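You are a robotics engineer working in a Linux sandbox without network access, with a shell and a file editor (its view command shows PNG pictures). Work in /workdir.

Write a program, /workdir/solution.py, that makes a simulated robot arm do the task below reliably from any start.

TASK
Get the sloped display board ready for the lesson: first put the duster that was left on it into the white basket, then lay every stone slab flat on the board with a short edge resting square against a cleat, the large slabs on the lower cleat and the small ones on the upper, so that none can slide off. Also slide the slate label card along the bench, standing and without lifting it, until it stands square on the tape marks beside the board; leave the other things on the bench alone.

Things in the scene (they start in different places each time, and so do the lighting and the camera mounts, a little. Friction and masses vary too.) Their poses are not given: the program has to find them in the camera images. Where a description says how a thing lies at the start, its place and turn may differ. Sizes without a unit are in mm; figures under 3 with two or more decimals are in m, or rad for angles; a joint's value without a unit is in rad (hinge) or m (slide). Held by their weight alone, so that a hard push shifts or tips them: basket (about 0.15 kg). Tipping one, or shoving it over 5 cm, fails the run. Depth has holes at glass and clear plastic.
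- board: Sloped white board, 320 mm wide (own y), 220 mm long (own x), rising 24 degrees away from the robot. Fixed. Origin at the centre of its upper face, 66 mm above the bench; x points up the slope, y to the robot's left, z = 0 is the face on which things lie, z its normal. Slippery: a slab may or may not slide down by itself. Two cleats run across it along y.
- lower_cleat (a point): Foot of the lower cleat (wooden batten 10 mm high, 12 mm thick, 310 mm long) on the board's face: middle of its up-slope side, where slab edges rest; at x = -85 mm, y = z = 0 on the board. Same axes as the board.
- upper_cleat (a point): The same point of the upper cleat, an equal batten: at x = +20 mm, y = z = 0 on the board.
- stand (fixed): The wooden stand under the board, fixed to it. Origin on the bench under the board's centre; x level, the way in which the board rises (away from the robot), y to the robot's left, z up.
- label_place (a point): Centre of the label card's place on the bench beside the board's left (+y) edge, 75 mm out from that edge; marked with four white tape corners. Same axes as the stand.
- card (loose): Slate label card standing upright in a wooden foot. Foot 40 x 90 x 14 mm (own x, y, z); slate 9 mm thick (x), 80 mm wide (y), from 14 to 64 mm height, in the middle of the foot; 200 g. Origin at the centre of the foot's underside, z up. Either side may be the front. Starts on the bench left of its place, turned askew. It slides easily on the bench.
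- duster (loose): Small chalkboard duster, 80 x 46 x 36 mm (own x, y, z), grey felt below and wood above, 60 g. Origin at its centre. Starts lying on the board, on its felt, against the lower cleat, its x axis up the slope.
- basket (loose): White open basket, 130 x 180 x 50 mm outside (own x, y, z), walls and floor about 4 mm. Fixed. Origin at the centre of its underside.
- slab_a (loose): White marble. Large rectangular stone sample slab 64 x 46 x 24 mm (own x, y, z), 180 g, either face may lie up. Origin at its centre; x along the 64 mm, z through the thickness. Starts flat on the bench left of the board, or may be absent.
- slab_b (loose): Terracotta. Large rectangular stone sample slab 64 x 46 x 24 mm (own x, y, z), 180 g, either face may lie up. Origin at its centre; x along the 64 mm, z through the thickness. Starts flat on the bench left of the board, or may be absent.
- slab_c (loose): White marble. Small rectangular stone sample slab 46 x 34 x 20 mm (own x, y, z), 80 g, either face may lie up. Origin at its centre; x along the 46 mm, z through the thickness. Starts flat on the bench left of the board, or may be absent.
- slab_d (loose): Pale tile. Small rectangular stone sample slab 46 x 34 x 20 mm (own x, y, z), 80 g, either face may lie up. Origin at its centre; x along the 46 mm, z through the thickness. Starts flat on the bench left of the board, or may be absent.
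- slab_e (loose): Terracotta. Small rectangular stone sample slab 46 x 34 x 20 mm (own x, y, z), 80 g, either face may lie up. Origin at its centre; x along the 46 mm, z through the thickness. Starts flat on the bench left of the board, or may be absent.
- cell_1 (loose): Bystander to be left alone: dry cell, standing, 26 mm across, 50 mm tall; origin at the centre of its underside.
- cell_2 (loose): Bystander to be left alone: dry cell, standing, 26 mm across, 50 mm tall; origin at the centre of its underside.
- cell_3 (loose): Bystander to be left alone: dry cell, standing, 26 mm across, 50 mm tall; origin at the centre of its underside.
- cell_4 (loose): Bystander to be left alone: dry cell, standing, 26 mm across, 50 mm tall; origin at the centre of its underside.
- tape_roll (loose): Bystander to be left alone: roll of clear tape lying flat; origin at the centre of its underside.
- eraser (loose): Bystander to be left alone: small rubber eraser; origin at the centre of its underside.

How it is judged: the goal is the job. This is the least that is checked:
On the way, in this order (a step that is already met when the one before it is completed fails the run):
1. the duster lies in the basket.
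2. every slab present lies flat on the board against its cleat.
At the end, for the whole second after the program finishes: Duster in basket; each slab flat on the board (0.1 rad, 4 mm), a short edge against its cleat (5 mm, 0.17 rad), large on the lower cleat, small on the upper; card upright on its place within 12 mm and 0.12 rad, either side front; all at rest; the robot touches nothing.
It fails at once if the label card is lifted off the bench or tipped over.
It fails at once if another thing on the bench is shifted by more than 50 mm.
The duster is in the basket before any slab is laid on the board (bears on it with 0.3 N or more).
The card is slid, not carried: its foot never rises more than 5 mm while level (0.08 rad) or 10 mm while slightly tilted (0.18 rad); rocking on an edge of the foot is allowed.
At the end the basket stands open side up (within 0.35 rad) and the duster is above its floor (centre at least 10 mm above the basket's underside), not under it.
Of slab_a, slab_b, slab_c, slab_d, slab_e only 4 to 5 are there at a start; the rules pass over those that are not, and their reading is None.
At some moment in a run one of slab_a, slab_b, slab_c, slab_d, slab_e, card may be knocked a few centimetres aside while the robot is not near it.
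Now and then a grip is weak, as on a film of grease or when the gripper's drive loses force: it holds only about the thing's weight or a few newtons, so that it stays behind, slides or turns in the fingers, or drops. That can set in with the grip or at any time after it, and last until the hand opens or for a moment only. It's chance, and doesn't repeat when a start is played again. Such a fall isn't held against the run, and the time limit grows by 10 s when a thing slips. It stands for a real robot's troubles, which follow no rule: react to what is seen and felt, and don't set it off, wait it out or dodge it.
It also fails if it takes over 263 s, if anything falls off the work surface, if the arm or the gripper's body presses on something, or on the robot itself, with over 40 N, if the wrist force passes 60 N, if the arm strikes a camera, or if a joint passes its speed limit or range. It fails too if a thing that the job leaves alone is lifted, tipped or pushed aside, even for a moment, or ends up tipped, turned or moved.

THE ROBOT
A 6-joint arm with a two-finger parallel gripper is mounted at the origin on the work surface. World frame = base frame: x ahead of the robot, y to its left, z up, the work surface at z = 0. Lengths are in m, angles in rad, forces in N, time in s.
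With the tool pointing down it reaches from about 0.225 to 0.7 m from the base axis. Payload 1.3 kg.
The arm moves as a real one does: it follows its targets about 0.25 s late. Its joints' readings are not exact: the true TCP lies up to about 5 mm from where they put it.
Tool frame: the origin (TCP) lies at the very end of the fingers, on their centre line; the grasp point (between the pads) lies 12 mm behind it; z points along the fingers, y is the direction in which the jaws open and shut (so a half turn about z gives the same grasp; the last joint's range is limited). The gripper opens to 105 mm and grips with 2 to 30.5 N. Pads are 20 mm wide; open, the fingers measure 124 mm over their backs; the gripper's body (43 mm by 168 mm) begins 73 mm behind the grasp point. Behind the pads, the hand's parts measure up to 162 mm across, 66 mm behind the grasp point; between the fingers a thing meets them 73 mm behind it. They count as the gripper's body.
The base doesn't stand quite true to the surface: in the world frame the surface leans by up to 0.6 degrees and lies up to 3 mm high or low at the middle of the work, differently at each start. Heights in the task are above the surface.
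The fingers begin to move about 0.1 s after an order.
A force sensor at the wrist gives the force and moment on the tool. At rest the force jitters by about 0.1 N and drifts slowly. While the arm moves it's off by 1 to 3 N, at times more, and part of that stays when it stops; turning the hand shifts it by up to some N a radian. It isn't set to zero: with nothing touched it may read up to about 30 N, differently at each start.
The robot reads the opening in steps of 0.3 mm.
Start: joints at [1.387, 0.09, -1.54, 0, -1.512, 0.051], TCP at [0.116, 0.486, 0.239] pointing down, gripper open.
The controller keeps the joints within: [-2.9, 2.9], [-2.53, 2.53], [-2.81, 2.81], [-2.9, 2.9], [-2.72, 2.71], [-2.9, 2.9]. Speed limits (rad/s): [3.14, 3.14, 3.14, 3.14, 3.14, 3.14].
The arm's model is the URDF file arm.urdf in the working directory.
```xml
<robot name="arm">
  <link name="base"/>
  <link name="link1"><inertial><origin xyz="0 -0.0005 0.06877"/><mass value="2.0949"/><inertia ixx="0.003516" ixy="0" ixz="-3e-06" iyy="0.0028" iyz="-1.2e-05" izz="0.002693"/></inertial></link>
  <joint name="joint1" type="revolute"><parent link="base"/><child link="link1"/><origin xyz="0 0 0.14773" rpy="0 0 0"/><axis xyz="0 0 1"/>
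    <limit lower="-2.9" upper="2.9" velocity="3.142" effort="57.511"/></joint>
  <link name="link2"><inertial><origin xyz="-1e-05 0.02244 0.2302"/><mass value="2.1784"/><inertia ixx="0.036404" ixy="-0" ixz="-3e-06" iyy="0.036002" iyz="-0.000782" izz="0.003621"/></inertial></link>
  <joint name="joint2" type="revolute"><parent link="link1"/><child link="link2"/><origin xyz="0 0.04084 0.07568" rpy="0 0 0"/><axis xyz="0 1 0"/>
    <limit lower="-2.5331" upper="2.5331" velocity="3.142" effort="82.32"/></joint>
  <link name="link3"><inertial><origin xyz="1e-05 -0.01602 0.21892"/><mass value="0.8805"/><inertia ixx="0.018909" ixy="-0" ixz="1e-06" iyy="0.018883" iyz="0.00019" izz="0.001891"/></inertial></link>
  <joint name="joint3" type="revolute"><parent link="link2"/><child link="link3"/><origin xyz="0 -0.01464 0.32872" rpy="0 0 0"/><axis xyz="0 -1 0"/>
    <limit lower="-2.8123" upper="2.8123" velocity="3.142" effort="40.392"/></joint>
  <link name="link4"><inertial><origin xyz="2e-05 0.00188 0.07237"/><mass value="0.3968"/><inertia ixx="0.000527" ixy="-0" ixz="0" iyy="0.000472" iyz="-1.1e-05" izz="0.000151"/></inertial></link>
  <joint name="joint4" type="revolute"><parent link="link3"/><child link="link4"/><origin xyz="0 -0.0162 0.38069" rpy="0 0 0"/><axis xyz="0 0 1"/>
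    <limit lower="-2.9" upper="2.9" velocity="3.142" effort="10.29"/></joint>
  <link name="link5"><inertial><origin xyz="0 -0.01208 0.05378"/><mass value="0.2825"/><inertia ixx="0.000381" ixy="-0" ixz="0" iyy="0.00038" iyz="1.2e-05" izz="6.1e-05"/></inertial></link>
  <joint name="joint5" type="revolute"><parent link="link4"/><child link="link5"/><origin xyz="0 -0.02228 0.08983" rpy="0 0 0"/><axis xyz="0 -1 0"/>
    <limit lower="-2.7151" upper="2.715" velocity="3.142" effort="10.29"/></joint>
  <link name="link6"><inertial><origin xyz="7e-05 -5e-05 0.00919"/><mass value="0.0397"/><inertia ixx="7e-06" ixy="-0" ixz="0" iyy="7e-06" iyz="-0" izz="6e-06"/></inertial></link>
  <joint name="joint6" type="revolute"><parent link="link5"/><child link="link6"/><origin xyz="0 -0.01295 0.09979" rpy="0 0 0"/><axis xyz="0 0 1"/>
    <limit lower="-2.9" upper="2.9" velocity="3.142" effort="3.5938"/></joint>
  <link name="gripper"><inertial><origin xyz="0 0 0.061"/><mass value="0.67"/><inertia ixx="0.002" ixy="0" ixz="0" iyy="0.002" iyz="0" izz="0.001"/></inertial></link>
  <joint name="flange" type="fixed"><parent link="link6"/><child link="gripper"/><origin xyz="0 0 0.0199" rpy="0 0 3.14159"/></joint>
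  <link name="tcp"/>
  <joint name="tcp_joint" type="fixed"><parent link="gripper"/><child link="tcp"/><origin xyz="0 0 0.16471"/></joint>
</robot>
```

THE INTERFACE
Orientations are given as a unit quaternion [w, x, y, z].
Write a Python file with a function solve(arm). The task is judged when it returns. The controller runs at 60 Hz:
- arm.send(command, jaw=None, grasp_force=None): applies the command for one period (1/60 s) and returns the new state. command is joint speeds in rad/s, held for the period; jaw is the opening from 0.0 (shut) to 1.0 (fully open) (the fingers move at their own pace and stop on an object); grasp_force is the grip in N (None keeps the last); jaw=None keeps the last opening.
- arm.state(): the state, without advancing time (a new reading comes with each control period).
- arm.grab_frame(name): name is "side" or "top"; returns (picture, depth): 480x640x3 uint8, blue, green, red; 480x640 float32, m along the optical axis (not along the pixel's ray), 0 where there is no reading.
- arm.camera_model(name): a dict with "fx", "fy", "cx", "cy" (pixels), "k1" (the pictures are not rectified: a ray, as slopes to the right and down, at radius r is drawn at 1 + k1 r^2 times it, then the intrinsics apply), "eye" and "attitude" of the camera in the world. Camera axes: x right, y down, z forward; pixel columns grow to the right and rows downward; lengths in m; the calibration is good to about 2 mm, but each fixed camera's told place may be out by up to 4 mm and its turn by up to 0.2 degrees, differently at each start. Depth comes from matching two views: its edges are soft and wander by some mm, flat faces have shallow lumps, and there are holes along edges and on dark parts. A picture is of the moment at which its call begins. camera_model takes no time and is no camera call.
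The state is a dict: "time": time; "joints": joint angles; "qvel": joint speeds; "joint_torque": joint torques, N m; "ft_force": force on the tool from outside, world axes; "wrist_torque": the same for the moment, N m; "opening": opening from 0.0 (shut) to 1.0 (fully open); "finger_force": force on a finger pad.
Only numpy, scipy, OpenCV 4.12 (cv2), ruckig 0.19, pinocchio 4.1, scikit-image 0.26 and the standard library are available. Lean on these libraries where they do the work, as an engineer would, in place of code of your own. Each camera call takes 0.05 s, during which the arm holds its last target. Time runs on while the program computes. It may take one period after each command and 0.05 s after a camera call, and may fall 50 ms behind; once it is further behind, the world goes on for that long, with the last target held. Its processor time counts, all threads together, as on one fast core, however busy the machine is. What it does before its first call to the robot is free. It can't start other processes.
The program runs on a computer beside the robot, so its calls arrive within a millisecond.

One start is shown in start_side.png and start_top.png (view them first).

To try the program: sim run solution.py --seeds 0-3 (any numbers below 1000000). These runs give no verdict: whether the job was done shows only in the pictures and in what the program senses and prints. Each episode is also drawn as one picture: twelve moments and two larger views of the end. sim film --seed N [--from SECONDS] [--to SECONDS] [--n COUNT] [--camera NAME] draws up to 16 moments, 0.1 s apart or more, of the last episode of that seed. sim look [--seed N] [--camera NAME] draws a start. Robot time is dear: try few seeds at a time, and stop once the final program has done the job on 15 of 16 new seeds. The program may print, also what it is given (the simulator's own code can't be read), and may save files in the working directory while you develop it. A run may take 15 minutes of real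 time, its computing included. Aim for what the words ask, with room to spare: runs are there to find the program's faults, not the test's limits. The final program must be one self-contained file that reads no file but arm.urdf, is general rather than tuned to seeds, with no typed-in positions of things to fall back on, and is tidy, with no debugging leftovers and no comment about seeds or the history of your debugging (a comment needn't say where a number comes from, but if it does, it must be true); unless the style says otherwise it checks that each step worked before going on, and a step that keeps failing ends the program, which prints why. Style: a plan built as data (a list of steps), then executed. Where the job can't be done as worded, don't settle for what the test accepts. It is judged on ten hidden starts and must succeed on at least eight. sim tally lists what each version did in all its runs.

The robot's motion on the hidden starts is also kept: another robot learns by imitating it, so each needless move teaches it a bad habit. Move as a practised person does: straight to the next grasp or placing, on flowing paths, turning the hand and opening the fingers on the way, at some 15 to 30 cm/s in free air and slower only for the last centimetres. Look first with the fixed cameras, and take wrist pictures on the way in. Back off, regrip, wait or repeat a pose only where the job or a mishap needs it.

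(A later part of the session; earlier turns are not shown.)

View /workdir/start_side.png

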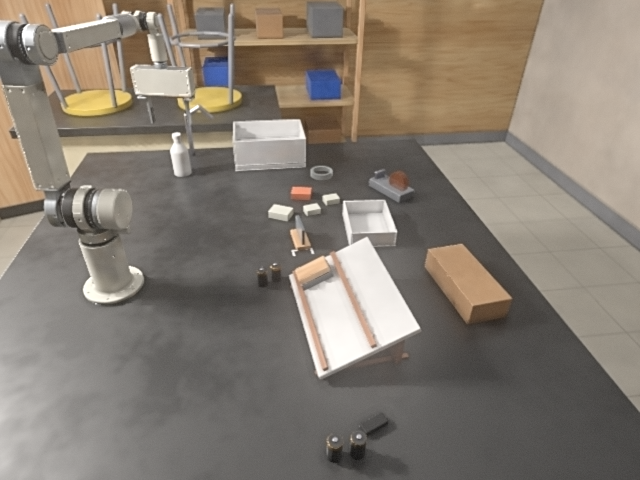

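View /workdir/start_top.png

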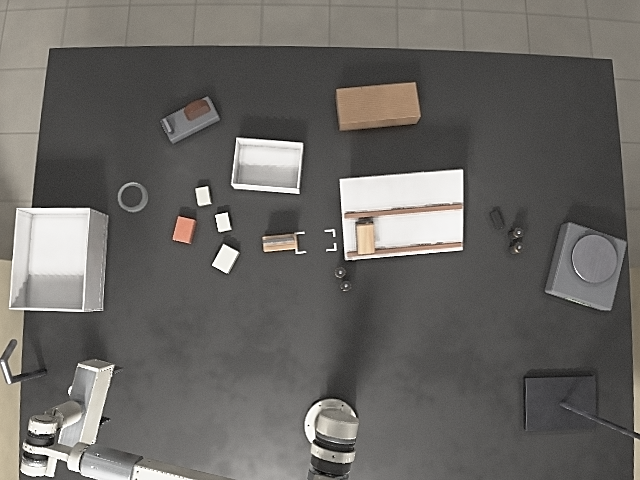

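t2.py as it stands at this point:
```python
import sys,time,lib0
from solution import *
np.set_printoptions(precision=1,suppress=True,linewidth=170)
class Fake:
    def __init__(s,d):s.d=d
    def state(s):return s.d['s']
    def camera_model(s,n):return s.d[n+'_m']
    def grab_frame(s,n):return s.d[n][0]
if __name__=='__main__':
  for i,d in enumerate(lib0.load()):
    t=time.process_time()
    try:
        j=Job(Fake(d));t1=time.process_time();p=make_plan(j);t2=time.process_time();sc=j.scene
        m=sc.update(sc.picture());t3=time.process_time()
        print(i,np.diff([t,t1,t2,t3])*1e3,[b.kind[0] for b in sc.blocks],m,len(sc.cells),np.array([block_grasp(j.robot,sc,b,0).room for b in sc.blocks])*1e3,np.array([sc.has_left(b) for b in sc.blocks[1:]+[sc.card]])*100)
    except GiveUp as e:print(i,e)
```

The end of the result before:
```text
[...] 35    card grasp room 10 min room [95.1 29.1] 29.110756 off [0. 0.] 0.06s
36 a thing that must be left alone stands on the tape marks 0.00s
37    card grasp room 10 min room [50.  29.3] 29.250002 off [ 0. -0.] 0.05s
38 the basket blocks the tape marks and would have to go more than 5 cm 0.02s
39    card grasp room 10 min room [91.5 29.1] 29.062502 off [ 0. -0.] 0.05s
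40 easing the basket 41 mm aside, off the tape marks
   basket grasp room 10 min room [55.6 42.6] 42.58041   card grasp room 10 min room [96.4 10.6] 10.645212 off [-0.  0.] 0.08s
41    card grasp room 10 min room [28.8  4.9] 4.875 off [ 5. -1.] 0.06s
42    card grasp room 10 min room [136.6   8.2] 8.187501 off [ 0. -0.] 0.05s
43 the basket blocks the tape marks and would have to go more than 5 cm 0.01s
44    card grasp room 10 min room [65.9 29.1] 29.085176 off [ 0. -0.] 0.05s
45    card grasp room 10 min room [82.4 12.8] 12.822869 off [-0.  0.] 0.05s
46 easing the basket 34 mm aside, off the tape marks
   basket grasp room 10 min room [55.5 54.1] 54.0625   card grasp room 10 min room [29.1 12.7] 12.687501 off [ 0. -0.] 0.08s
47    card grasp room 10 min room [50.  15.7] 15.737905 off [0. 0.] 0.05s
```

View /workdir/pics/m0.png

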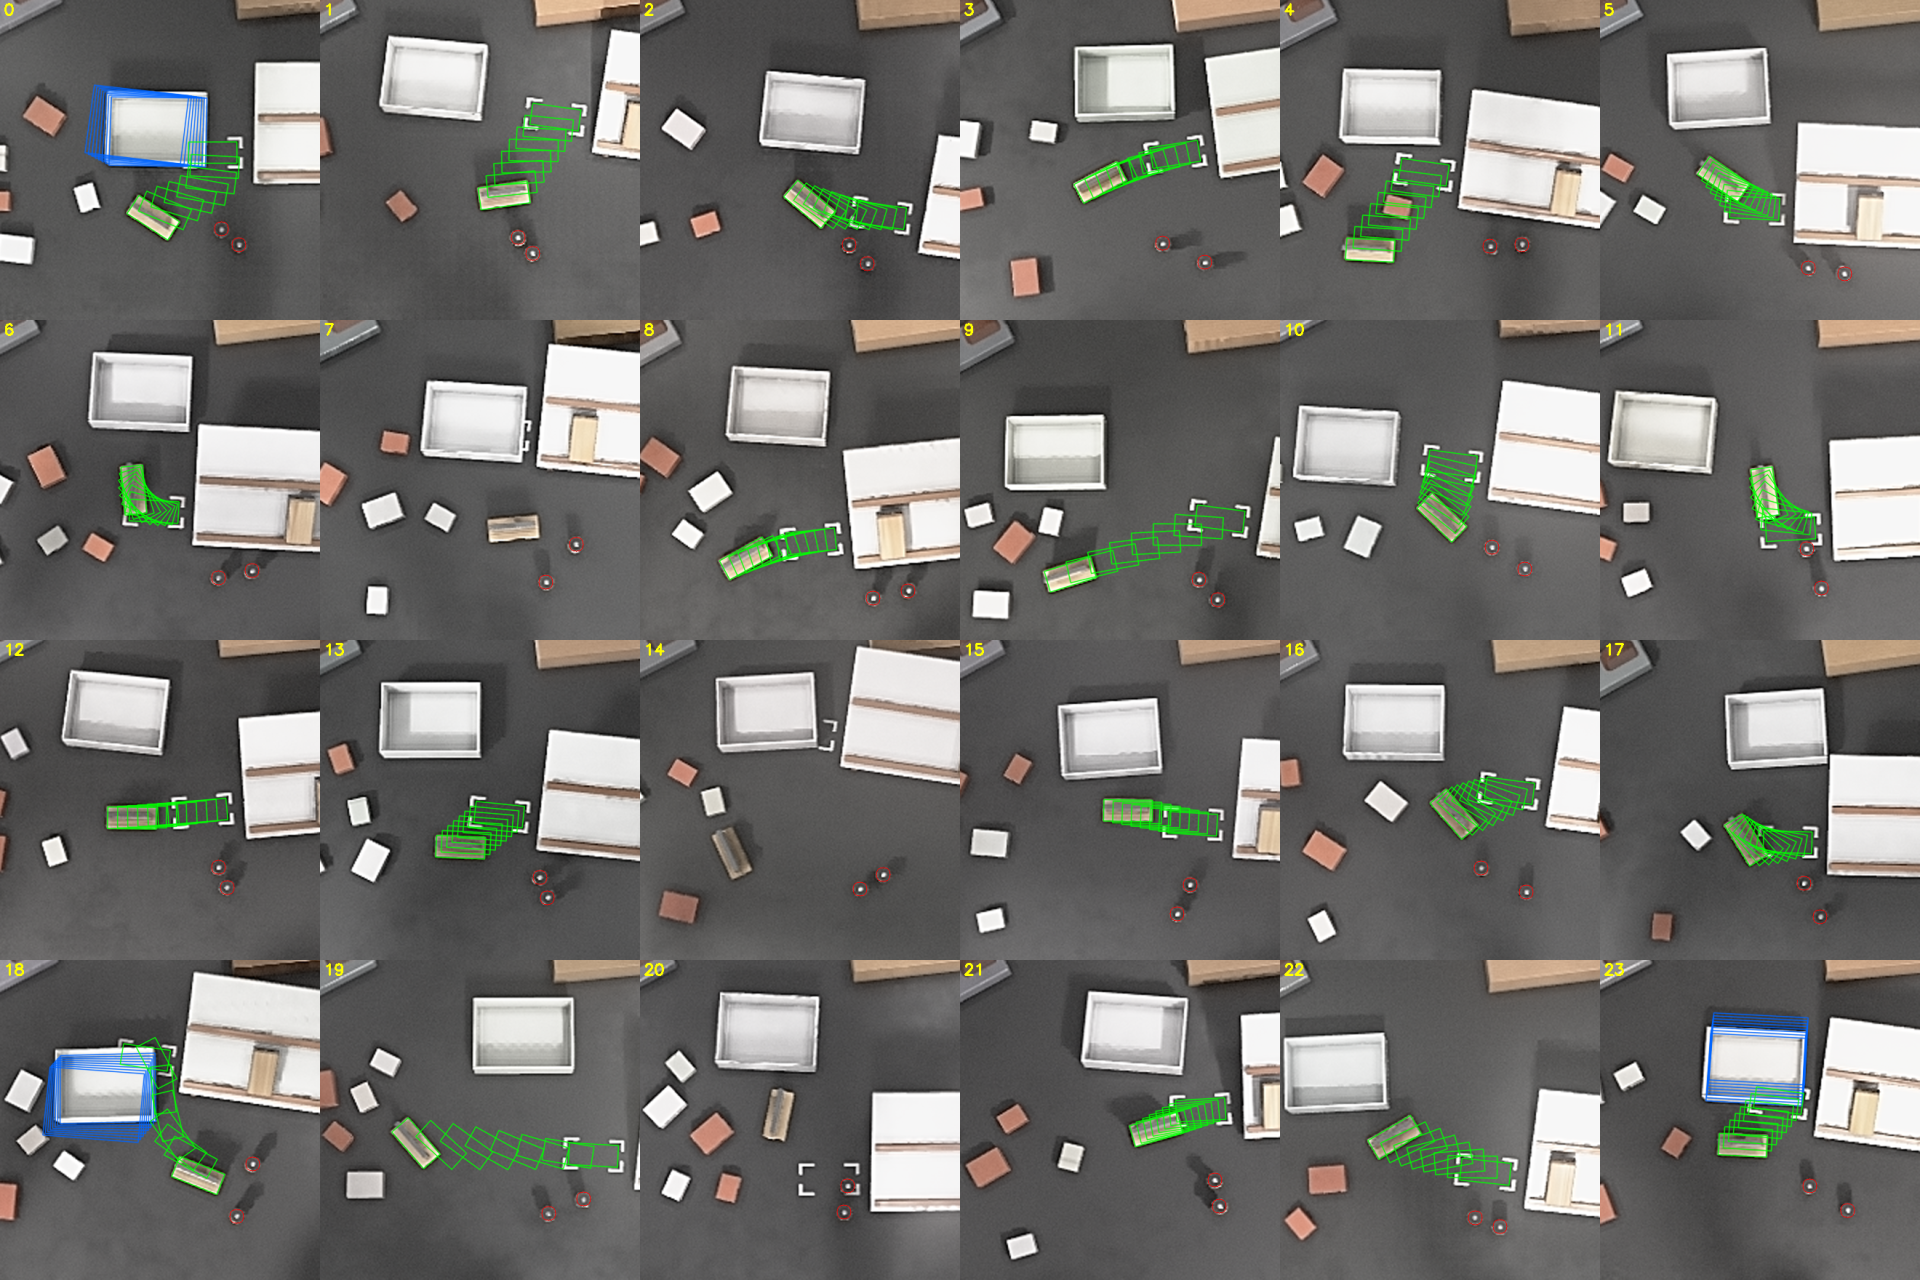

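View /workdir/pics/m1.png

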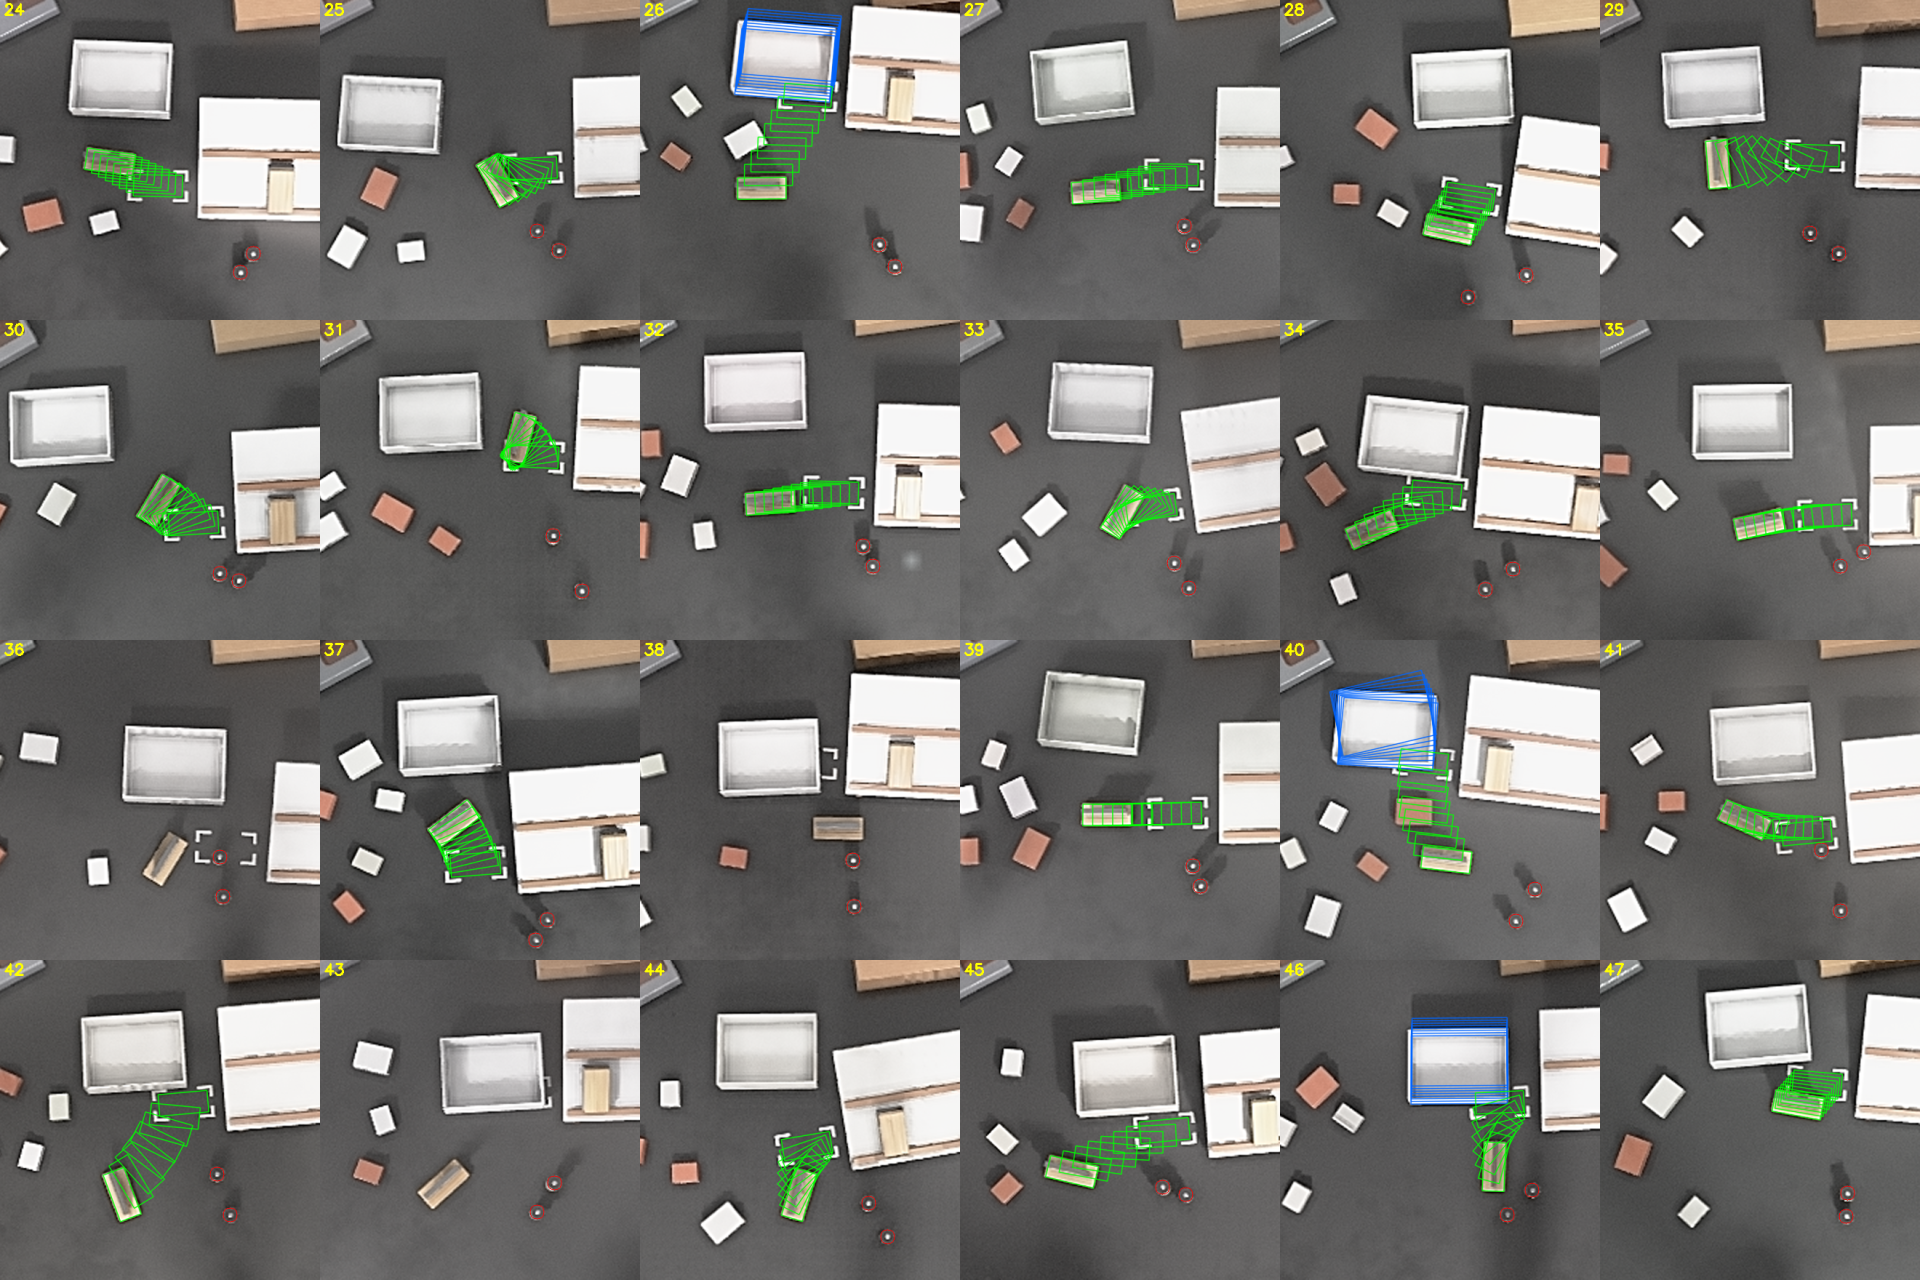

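```bash
cd /workdir; time sim run dev.py --seeds 1,3 2>&1 || true
```

```text
seed 1: ran (51.99 s, 2.02 s of it while the program computed)
  peaks (forces smoothed over 0.04 s; joint_speed as a share of its limit): {'wrist_N': 9.43, 'joint_speed': 0.5}
  printed:
       card -31.055587774198813 145.85505585922627 338.48218310339996 0.0
       0.0 s  put the duster into the basket
       seize duster t=4.7 room 10.0 held [ 6.4 -0.  15.6] 44.04483152484295 12.166067883531468
       7.1 s  lay small slab 5
       bare 0.0
       seize small t=9.5 room 10.0 held [-0.3  0.   7.9] 33.88063963449457 11.903093755245209
       lay t 12.22 12.42 12.92 [8.  0.  5.9] [2.5 0.  6.9]
      12.9 s  lay large slab 2
       bare 0.0
       seize large t=16.6 room 10.0 held [0.4 0.  7.5] 46.07766990291262 11.977171450853348
       lay t 19.31 19.59 20.23 [ 8.  -0.   3.9] [-0.4 -0.   4.9]
      20.2 s  lay small slab 4
       bare 0.0
       seize small t=24.0 room 10.0 held [-0.7 -0.   7.3] 34.219446030839514 11.855915039777756
       lay t 26.98 27.27 27.77 [8.  0.  3.9] [2.5 0.  4.9]
      27.8 s  lay large slab 1
       bare 0.1
       seize large t=31.3 room 10.0 held [-0.   0.   6.3] 46.07766990291262 11.984235495328903
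       lay t 33.96 34.24 34.84 [ 8.  -0.   3.9] [ 0.3 -0.   4.9]
      34.9 s  lay small slab 3
       bare 0.09
       seize small t=38.5 room 10.0 held [0.7 0.  7. ] 34.219446030839514 11.759154796600342
       lay t 41.38 41.68 42.30 [ 8.  -0.   3.5] [-0.1 -0.   4.5]
      42.3 s  make room on the tape marks
      42.3 s  slide the card onto the marks
       bare 0.12
       seize card t=45.0 room 10.0 held [-0.5  0.  23.5] 8.80896630496859 12.001024335622787
         [-0.2 -0.4 -0.2] 25.150277761753873
         [-0.2 -0.2 -0.1] 25.152837615513942
         [-0.9  3.4  4. ] 25.13527015731482
         [-2.6  2.5  7.3] 25.182979213896992
         [-0.9  2.   7.3] 25.258406781947123
         [-1.7  3.   6.9] 25.328839090328728
         [-1.7  3.5  7.2] 25.409636473996876
         [-0.3  2.8  7.6] 25.487076777403008
         [0.3 4.9 7.3] 25.56139909636687
         [-0.7  4.2  8.3] 25.634925717409267
         [-1.1  4.4  7.4] 25.671968181292826
      46.6 s  look the work over
    stopped: cannot find, or not in a state to be handled: small, small
    data/run_3555972.pkl
seed 3: stopped at 64.64 s: the program stopped with an error, or used up its computing time (64.64 s, 2.19 s of it while the program computed)
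  peaks (forces smoothed over 0.04 s; joint_speed as a share of its limit): {'wrist_N': 15.54, 'joint_speed': 0.35}
  printed:
    Traceback (most recent call last):
      File "/workdir/dev.py", line 1278, in solve
        _pk.dump((m, r.frames, r.log), open(name, "wb")); print(name)
        ~~~~~~~~^^^^^^^^^^^^^^^^^^^^^^^^^^^^^^^^^^^^^^^^
    OSError: [Errno 27] File too large
       card -121.13559981686033 110.00081920485381 -571.5213852862817 0.0
       0.0 s  put the duster into the basket
       seize duster t=4.5 room 10.0 held [-0.5 -0.  16. ] 44.04483152484295 11.98642373085022
       6.9 s  lay small slab 4
       bare 0.08
       seize small t=9.0 room 10.0 held [0.4 0.  8.1] 33.88063963449457 11.997016221284866
       9.5 s  mishap: it slipped out of the fingers
       card -121.08375159828493 110.00868252830948 -572.1916797562017 0.0
      11.5 s  lay small slab 4
       bare 0.0
       seize small t=14.1 room 10.0 held [-0.  0.  7.] 33.88063963449457 11.984604746103287
       lay t 16.68 17.02 17.65 [8.  0.  2.8] [-0.4  0.   3.8]
      17.7 s  lay large slab 1
       bare 0.0
       seize large t=21.3 room 10.0 held [ 1.6 -0.   6. ] 45.738863506567675 11.99195221066475
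       lay t 24.06 24.49 24.74 [8.  0.  0.6] [8.  0.  1.6]
      24.8 s  lay large slab 2
       bare 0.01
       seize large t=28.6 room 10.0 held [ 1.3 -0.   7.1] 45.738863506567675 12.000015825033188
       lay t 31.36 31.76 32.46 [8.  0.  1.4] [-1.9  0.   2.4]
      32.5 s  lay small slab 3
       bare 0.11
       seize small t=36.1 room 10.0 held [ 0.1 -0.   6.5] 33.88063963449457 11.945692151784897
       lay t 39.12 39.56 40.23 [8.  0.  0.6] [-1.2  0.   1.6]
      40.2 s  lay small slab 5
       bare 0.2
       seize small t=43.8 room 10.0 held [-0.2  0.   6.8] 33.88063963449457 11.985920369625092
      47.2 s  mishap: the slab did not meet the board
       card -145.0026076078526 181.4964898329231 -574.8962371908046 0.0
      49.4 s  lay small slab 5
       seize small t=52.2 room 10.0 held [-1.2 -0.   7.3] 33.88063963449457 11.978131234645844
       lay t 52.98 53.40 54.02 [8. 0. 1.] [-0.1  0.   2. ]
      54.0 s  make room on the tape marks
    easing the basket 42 mm aside, off the tape marks
       bare 0.23
       seize basket t=56.7 room 10.0 held [ 0.5 88.  28.5] 4.065676756139349 12.000114172697067
         [ 0.2 -0.4  0. ] 30.61262341401097
         [-0.4 -0.6  0.8] 30.60538314051216
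         [-1.6 -3.6  6.7] 30.587399847814112
         [-1.  -2.8  6.5] 30.656909851388413
         [-1.5 -2.8  7.2] 30.71399137519788
      57.5 s  slide the card onto the marks
       bare 0.0
       seize card t=60.0 room 10.0 held [ 2.5  0.  23.7] 8.80896630496859 11.983654350042343
         [-0.1  0.3  0.1] 25.352024077024193
         [0.1 0.3 0.9] 25.34135030858876
         [-1.1  2.4  2.7] 25.314388326742023
         [-1.7  3.9  6.3] 25.286857392947297
         [-1.9  3.4  7.4] 25.25753236388202
         [-1.   2.9  6.5] 25.2244518186196
         [-1.5  3.3  7.5] 25.20141076456993
         [-1.2  4.3  7.7] 25.171929254533058
         [-1.9  3.5  9.3] 25.149655644903007
         [-3.1  2.3  8.4] 25.1218695507062
         [-2.2  2.9  9. ] 25.110644258782585
         [-2.1  2.   9.8] 25.11138819576232
         [-4.3  3.   9.6] 25.119644119612165
         [-4.1  1.   9.1] 25.14642180991287
         [-3.7  1.1  9.8] 25.195495069299177
         [-3.7 -0.5  9.9] 25.23619151832488
         [-3.5  0.5 10.1] 25.248759330477537
      62.3 s  look the work over
       card 0.7754195053266688 2.90475025491177e-05 51.323140933699165 0.0
    done
seed 1 drawn, picture: /workdir/pics/film_55_1.png
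seed 3 drawn, picture: /workdir/pics/film_55_3.png
2 run

real	0m56.245s
user	0m0.028s
sys	0m0.004s
```

View /workdir/pics/film_55_1.png

View /workdir/pics/film_55_3.png

```bash
cd /workdir; sim tally; ls -la data/run*; wc -l solution.py
```

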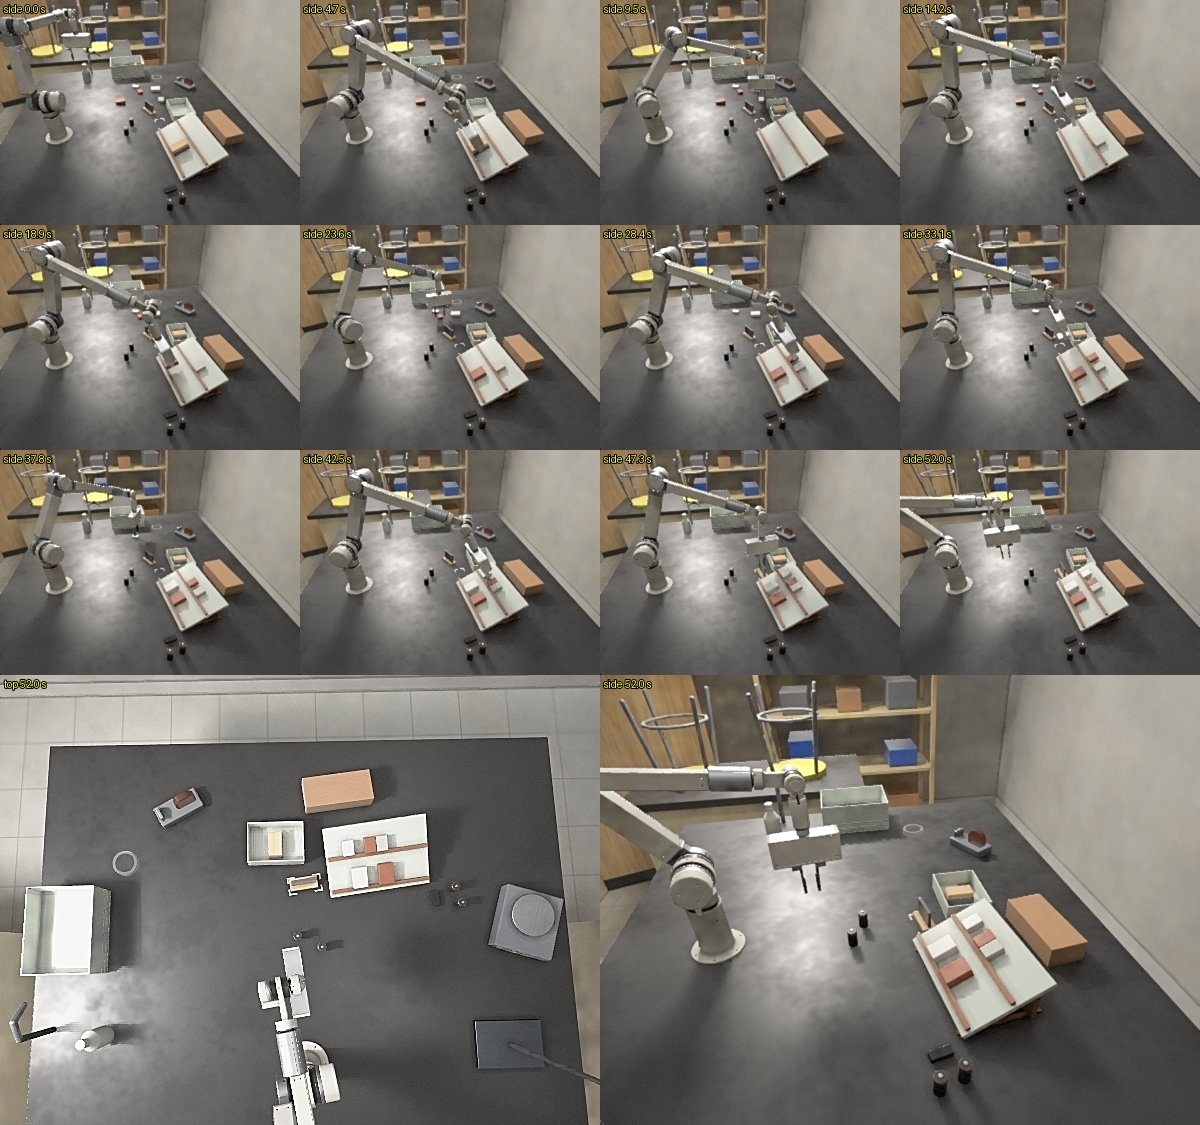

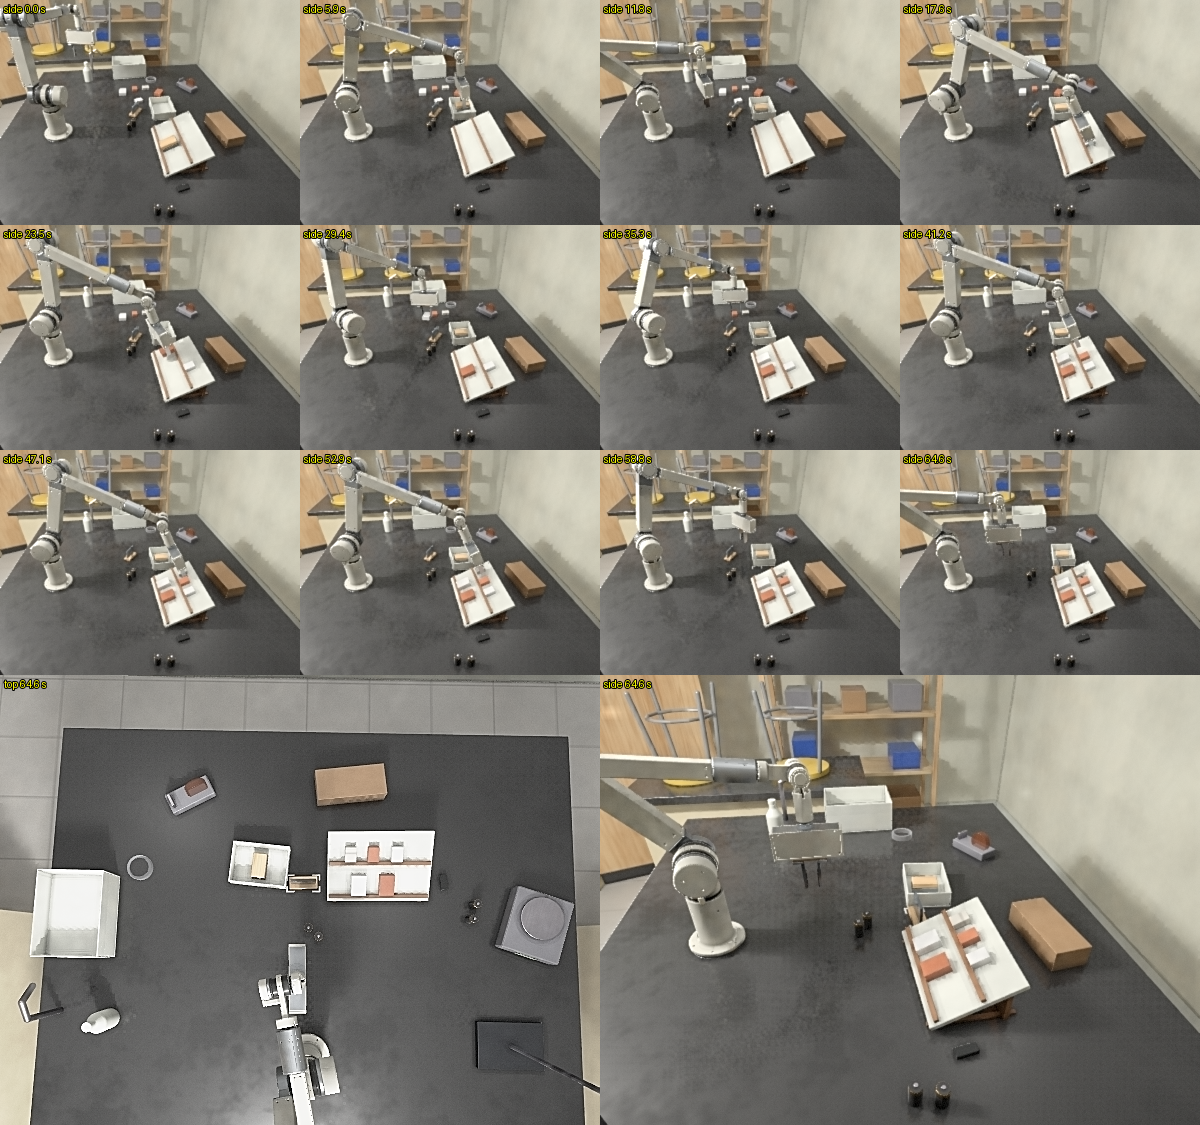

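```text
version 1, cap.py: 48 runs, on seeds 0-47; peak wrist force 0 N, highest fall 0 mm, largest shift of a thing to be left alone 0 mm
version 2, idn.py: 1 runs, on seeds 1; peak wrist force 39 N, highest fall 0 mm, largest shift of a thing to be left alone 0 mm
version 3, cal.py: 4 runs, on seeds 0-3; peak wrist force 23 N, highest fall 0 mm, largest shift of a thing to be left alone 0 mm
version 4, dev.py: 2 runs, on seeds 1,3; peak wrist force 16 N, highest fall 0 mm, largest shift of a thing to be left alone 0 mm
The program as it stands hasn't run.
-rw-r--r-- 1 agent agent 67108864 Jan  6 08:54 data/run_3518507.pkl
-rw-r--r-- 1 agent agent 55164297 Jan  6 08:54 data/run_3555972.pkl
1251 solution.py
```

```bash
cd /workdir; cat > t5.py <<'E'
from t2 import *
import pickle
m,fr,log=pickle.load(open('data/run_3555972.pkl','rb'))
tops=[f for f in fr if f[0]=='top'];print([round(f[1]['time'],1) for f in tops])
ims=[cv2.resize(f[2][0][125:235,310:440],None,fx=4,fy=4,interpolation=cv2.INTER_CUBIC) for f in (tops[5],tops[7],tops[9],tops[11],tops[-1])]
d=tops[-1][2][1][125:235,310:440];d=d-cv2.GaussianBlur(d,(0,0),.1)*0
ims.append(cv2.resize(cv2.applyColorMap(np.clip((1.33-d)/.15*255,0,255).astype('u1'),cv2.COLORMAP_TURBO),None,fx=4,fy=4))
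cv2.imwrite('pics/a.png',np.vstack([np.hstack(ims[:3]),np.hstack(ims[3:])]))
r=Robot(Fake({'s':log[0][1]}))
n=np.array([-np.sin(SLOPE),0,np.cos(SLOPE)]);u=np.array([np.cos(SLOPE),0,np.sin(SLOPE)])
for t0 in(11.7,18.9):
  L=[l for l in log if t0<l[1]['time']<t0+1.7]
  for a,s in L[::2]:
    f=s['ft_force']-L[0][1]['ft_force'];p=r.forward(s['joints'])[:3,3]-r.forward(L[-1][1]['joints'])[:3,3]
    print('%.2f  p %6.1f %6.1f  f %5.1f %5.1f  %.1f'%(s['time'],p@u*1e3,p@n*1e3,f@u,f@n,s['opening']*105))
E
python3 t5.py
```

View /workdir/pics/a.png

```text
[0.1, 4.5, 7.2, 9.4, 13.0, 16.5, 20.3, 23.9, 27.8, 31.2, 34.9, 38.4, 42.4, 44.9, 48.8, 49.2, 49.7, 50.1]
11.72  p    0.2   29.2  f   0.0   0.0  33.9
11.75  p    1.1   28.2  f  -0.2   0.2  33.9
11.78  p    2.0   27.2  f   0.4  -1.6  33.9
11.82  p    2.9   26.1  f  -0.0  -0.3  33.9
11.85  p    3.6   25.0  f  -1.4   1.6  33.9
11.88  p    4.2   23.7  f  -1.5   1.6  33.9
11.92  p    4.8   22.5  f  -0.7   0.3  33.9
11.95  p    5.4   21.1  f   0.1   0.3  33.9
11.98  p    5.8   19.5  f  -0.5  -0.8  33.9
12.02  p    6.2   17.7  f   0.5  -1.5  33.9
12.05  p    6.4   15.6  f  -0.4  -1.0  33.9
12.08  p    6.5   13.3  f  -1.2  -2.2  33.9
12.12  p    6.4   10.9  f  -1.2  -1.3  33.9
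12.15  p    6.3    8.3  f  -1.5  -1.1  33.9
12.18  p    6.1    5.8  f  -1.3  -0.0  33.9
12.22  p    5.8    3.4  f  -0.5  -0.1  33.9
12.25  p    5.6    1.4  f  -1.4  -0.6  33.9
12.28  p    5.5   -0.4  f  -1.4  -1.1  33.9
12.32  p    5.3   -1.8  f  -1.4  -1.0  33.9
12.35  p    5.3   -2.9  f  -1.0   0.5  33.9
12.38  p    5.6   -3.2  f  -2.5   4.7  33.9
12.42  p    6.3   -3.2  f  -2.4   5.7  33.9
12.45  p    7.0   -3.3  f  -2.2   6.9  33.9
12.48  p    7.2   -3.3  f  -2.4   4.5  33.9
12.52  p    7.2   -3.3  f  -1.8   4.6  33.9
12.55  p    7.2   -3.3  f  -1.3   4.2  33.9
12.58  p    7.2   -3.2  f  -0.9   2.6  33.9
12.62  p    6.8   -3.1  f  -0.1   1.7  33.9
12.65  p    5.8   -3.1  f  -0.3   2.2  33.9
12.68  p    4.7   -3.1  f  -0.6   2.3  33.9
12.72  p    3.6   -3.1  f  -0.9   2.5  33.9
12.75  p    2.6   -3.1  f  -1.1   1.9  33.9
12.78  p    1.6   -3.1  f  -1.1   1.4  33.9
12.82  p    0.5   -3.1  f  -0.7   0.7  33.9
12.85  p    0.0   -3.0  f   1.3  -0.1  33.9
12.88  p   -0.1   -2.7  f   2.8  -1.6  33.9
12.92  p   -0.1   -2.3  f   3.9  -1.2  33.9
13.19  p   -1.5   -1.3  f  -1.2  -0.0  47.4
13.22  p   -1.3   -1.1  f  -0.9  -0.1  47.8
13.26  p   -0.9   -0.8  f  -0.9  -0.1  47.8
13.29  p   -0.6   -0.6  f  -0.9   0.1  47.8
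13.32  p   -0.2   -0.3  f  -0.8  -0.2  48.1
13.36  p   -0.0   -0.1  f  -0.8   0.1  48.1
13.39  p    0.0    0.0  f  -1.0   0.0  48.1
18.91  p  -11.0   32.8  f   0.0   0.0  46.1
18.94  p   -8.1   30.4  f  -0.3   0.4  46.1
18.98  p   -5.4   28.0  f  -0.5   0.3  46.1
19.01  p   -3.1   25.7  f  -0.8   0.2  46.1
19.04  p   -1.0   23.5  f  -1.2   0.5  46.1
19.07  p    0.7   21.3  f  -1.0  -0.0  46.1
19.11  p    2.3   19.1  f  -1.0  -0.4  46.1
19.14  p    3.6   16.8  f  -0.8  -0.3  46.1
19.18  p    4.7   14.5  f  -1.5   0.6  46.1
19.21  p    5.6   12.1  f  -0.6   0.4  46.1
19.24  p    6.3    9.8  f   0.5  -0.3  46.1
19.27  p    6.8    7.5  f   0.4  -0.4  46.1
19.31  p    7.1    5.4  f  -0.1  -0.3  46.1
19.34  p    7.3    3.4  f  -0.9  -0.3  46.1
19.38  p    7.4    1.8  f  -0.5   0.0  46.1
19.41  p    7.5    0.5  f  -0.4  -0.1  46.1
19.44  p    7.6   -0.6  f  -0.4  -0.1  46.1
19.48  p    7.7   -1.4  f  -0.7  -0.0  46.1
19.51  p    7.9   -2.2  f  -0.4   0.1  46.1
19.54  p    8.1   -2.7  f  -4.1   9.1  46.1
19.57  p    8.6   -2.7  f  -3.1   8.8  46.1
19.61  p    9.2   -2.8  f  -3.9  10.8  46.1
19.64  p    9.6   -2.8  f  -3.7  10.0  46.1
19.68  p    9.7   -2.8  f  -2.3   7.1  46.1
19.71  p    9.7   -2.8  f  -2.0   6.9  46.1
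19.74  p    9.7   -2.8  f  -1.3   4.9  46.1
19.77  p    9.6   -2.8  f   0.2   0.4  46.1
19.81  p    9.2   -2.8  f   0.6   1.0  46.1
19.84  p    8.4   -2.7  f   0.2   1.0  46.1
19.88  p    7.4   -2.7  f   0.1   0.9  46.1
19.91  p    6.4   -2.7  f  -0.1   0.7  46.1
19.94  p    5.3   -2.7  f  -0.5   0.5  46.1
19.98  p    4.3   -2.6  f  -0.7   0.7  46.1
20.01  p    3.3   -2.6  f  -0.6   0.3  46.1
20.04  p    2.3   -2.5  f  -1.0   0.5  46.1
20.07  p    1.4   -2.5  f  -1.1   0.4  46.1
20.11  p    0.6   -2.3  f  -0.8   0.0  46.1
20.14  p    0.1   -2.1  f   0.5   0.1  46.1
20.18  p    0.1   -1.8  f   1.8  -0.3  46.1
20.21  p    0.1   -1.4  f   2.4  -0.6  46.1
20.24  p    0.1   -1.0  f   3.3  -1.1  46.1
20.48  p   -0.7   -0.5  f   0.2   1.5  59.0
20.52  p   -0.5   -0.3  f   0.2   1.9  59.6
20.55  p   -0.3   -0.2  f   0.3   1.8  59.6
20.58  p    0.0    0.0  f  -0.0   1.9  60.0
```

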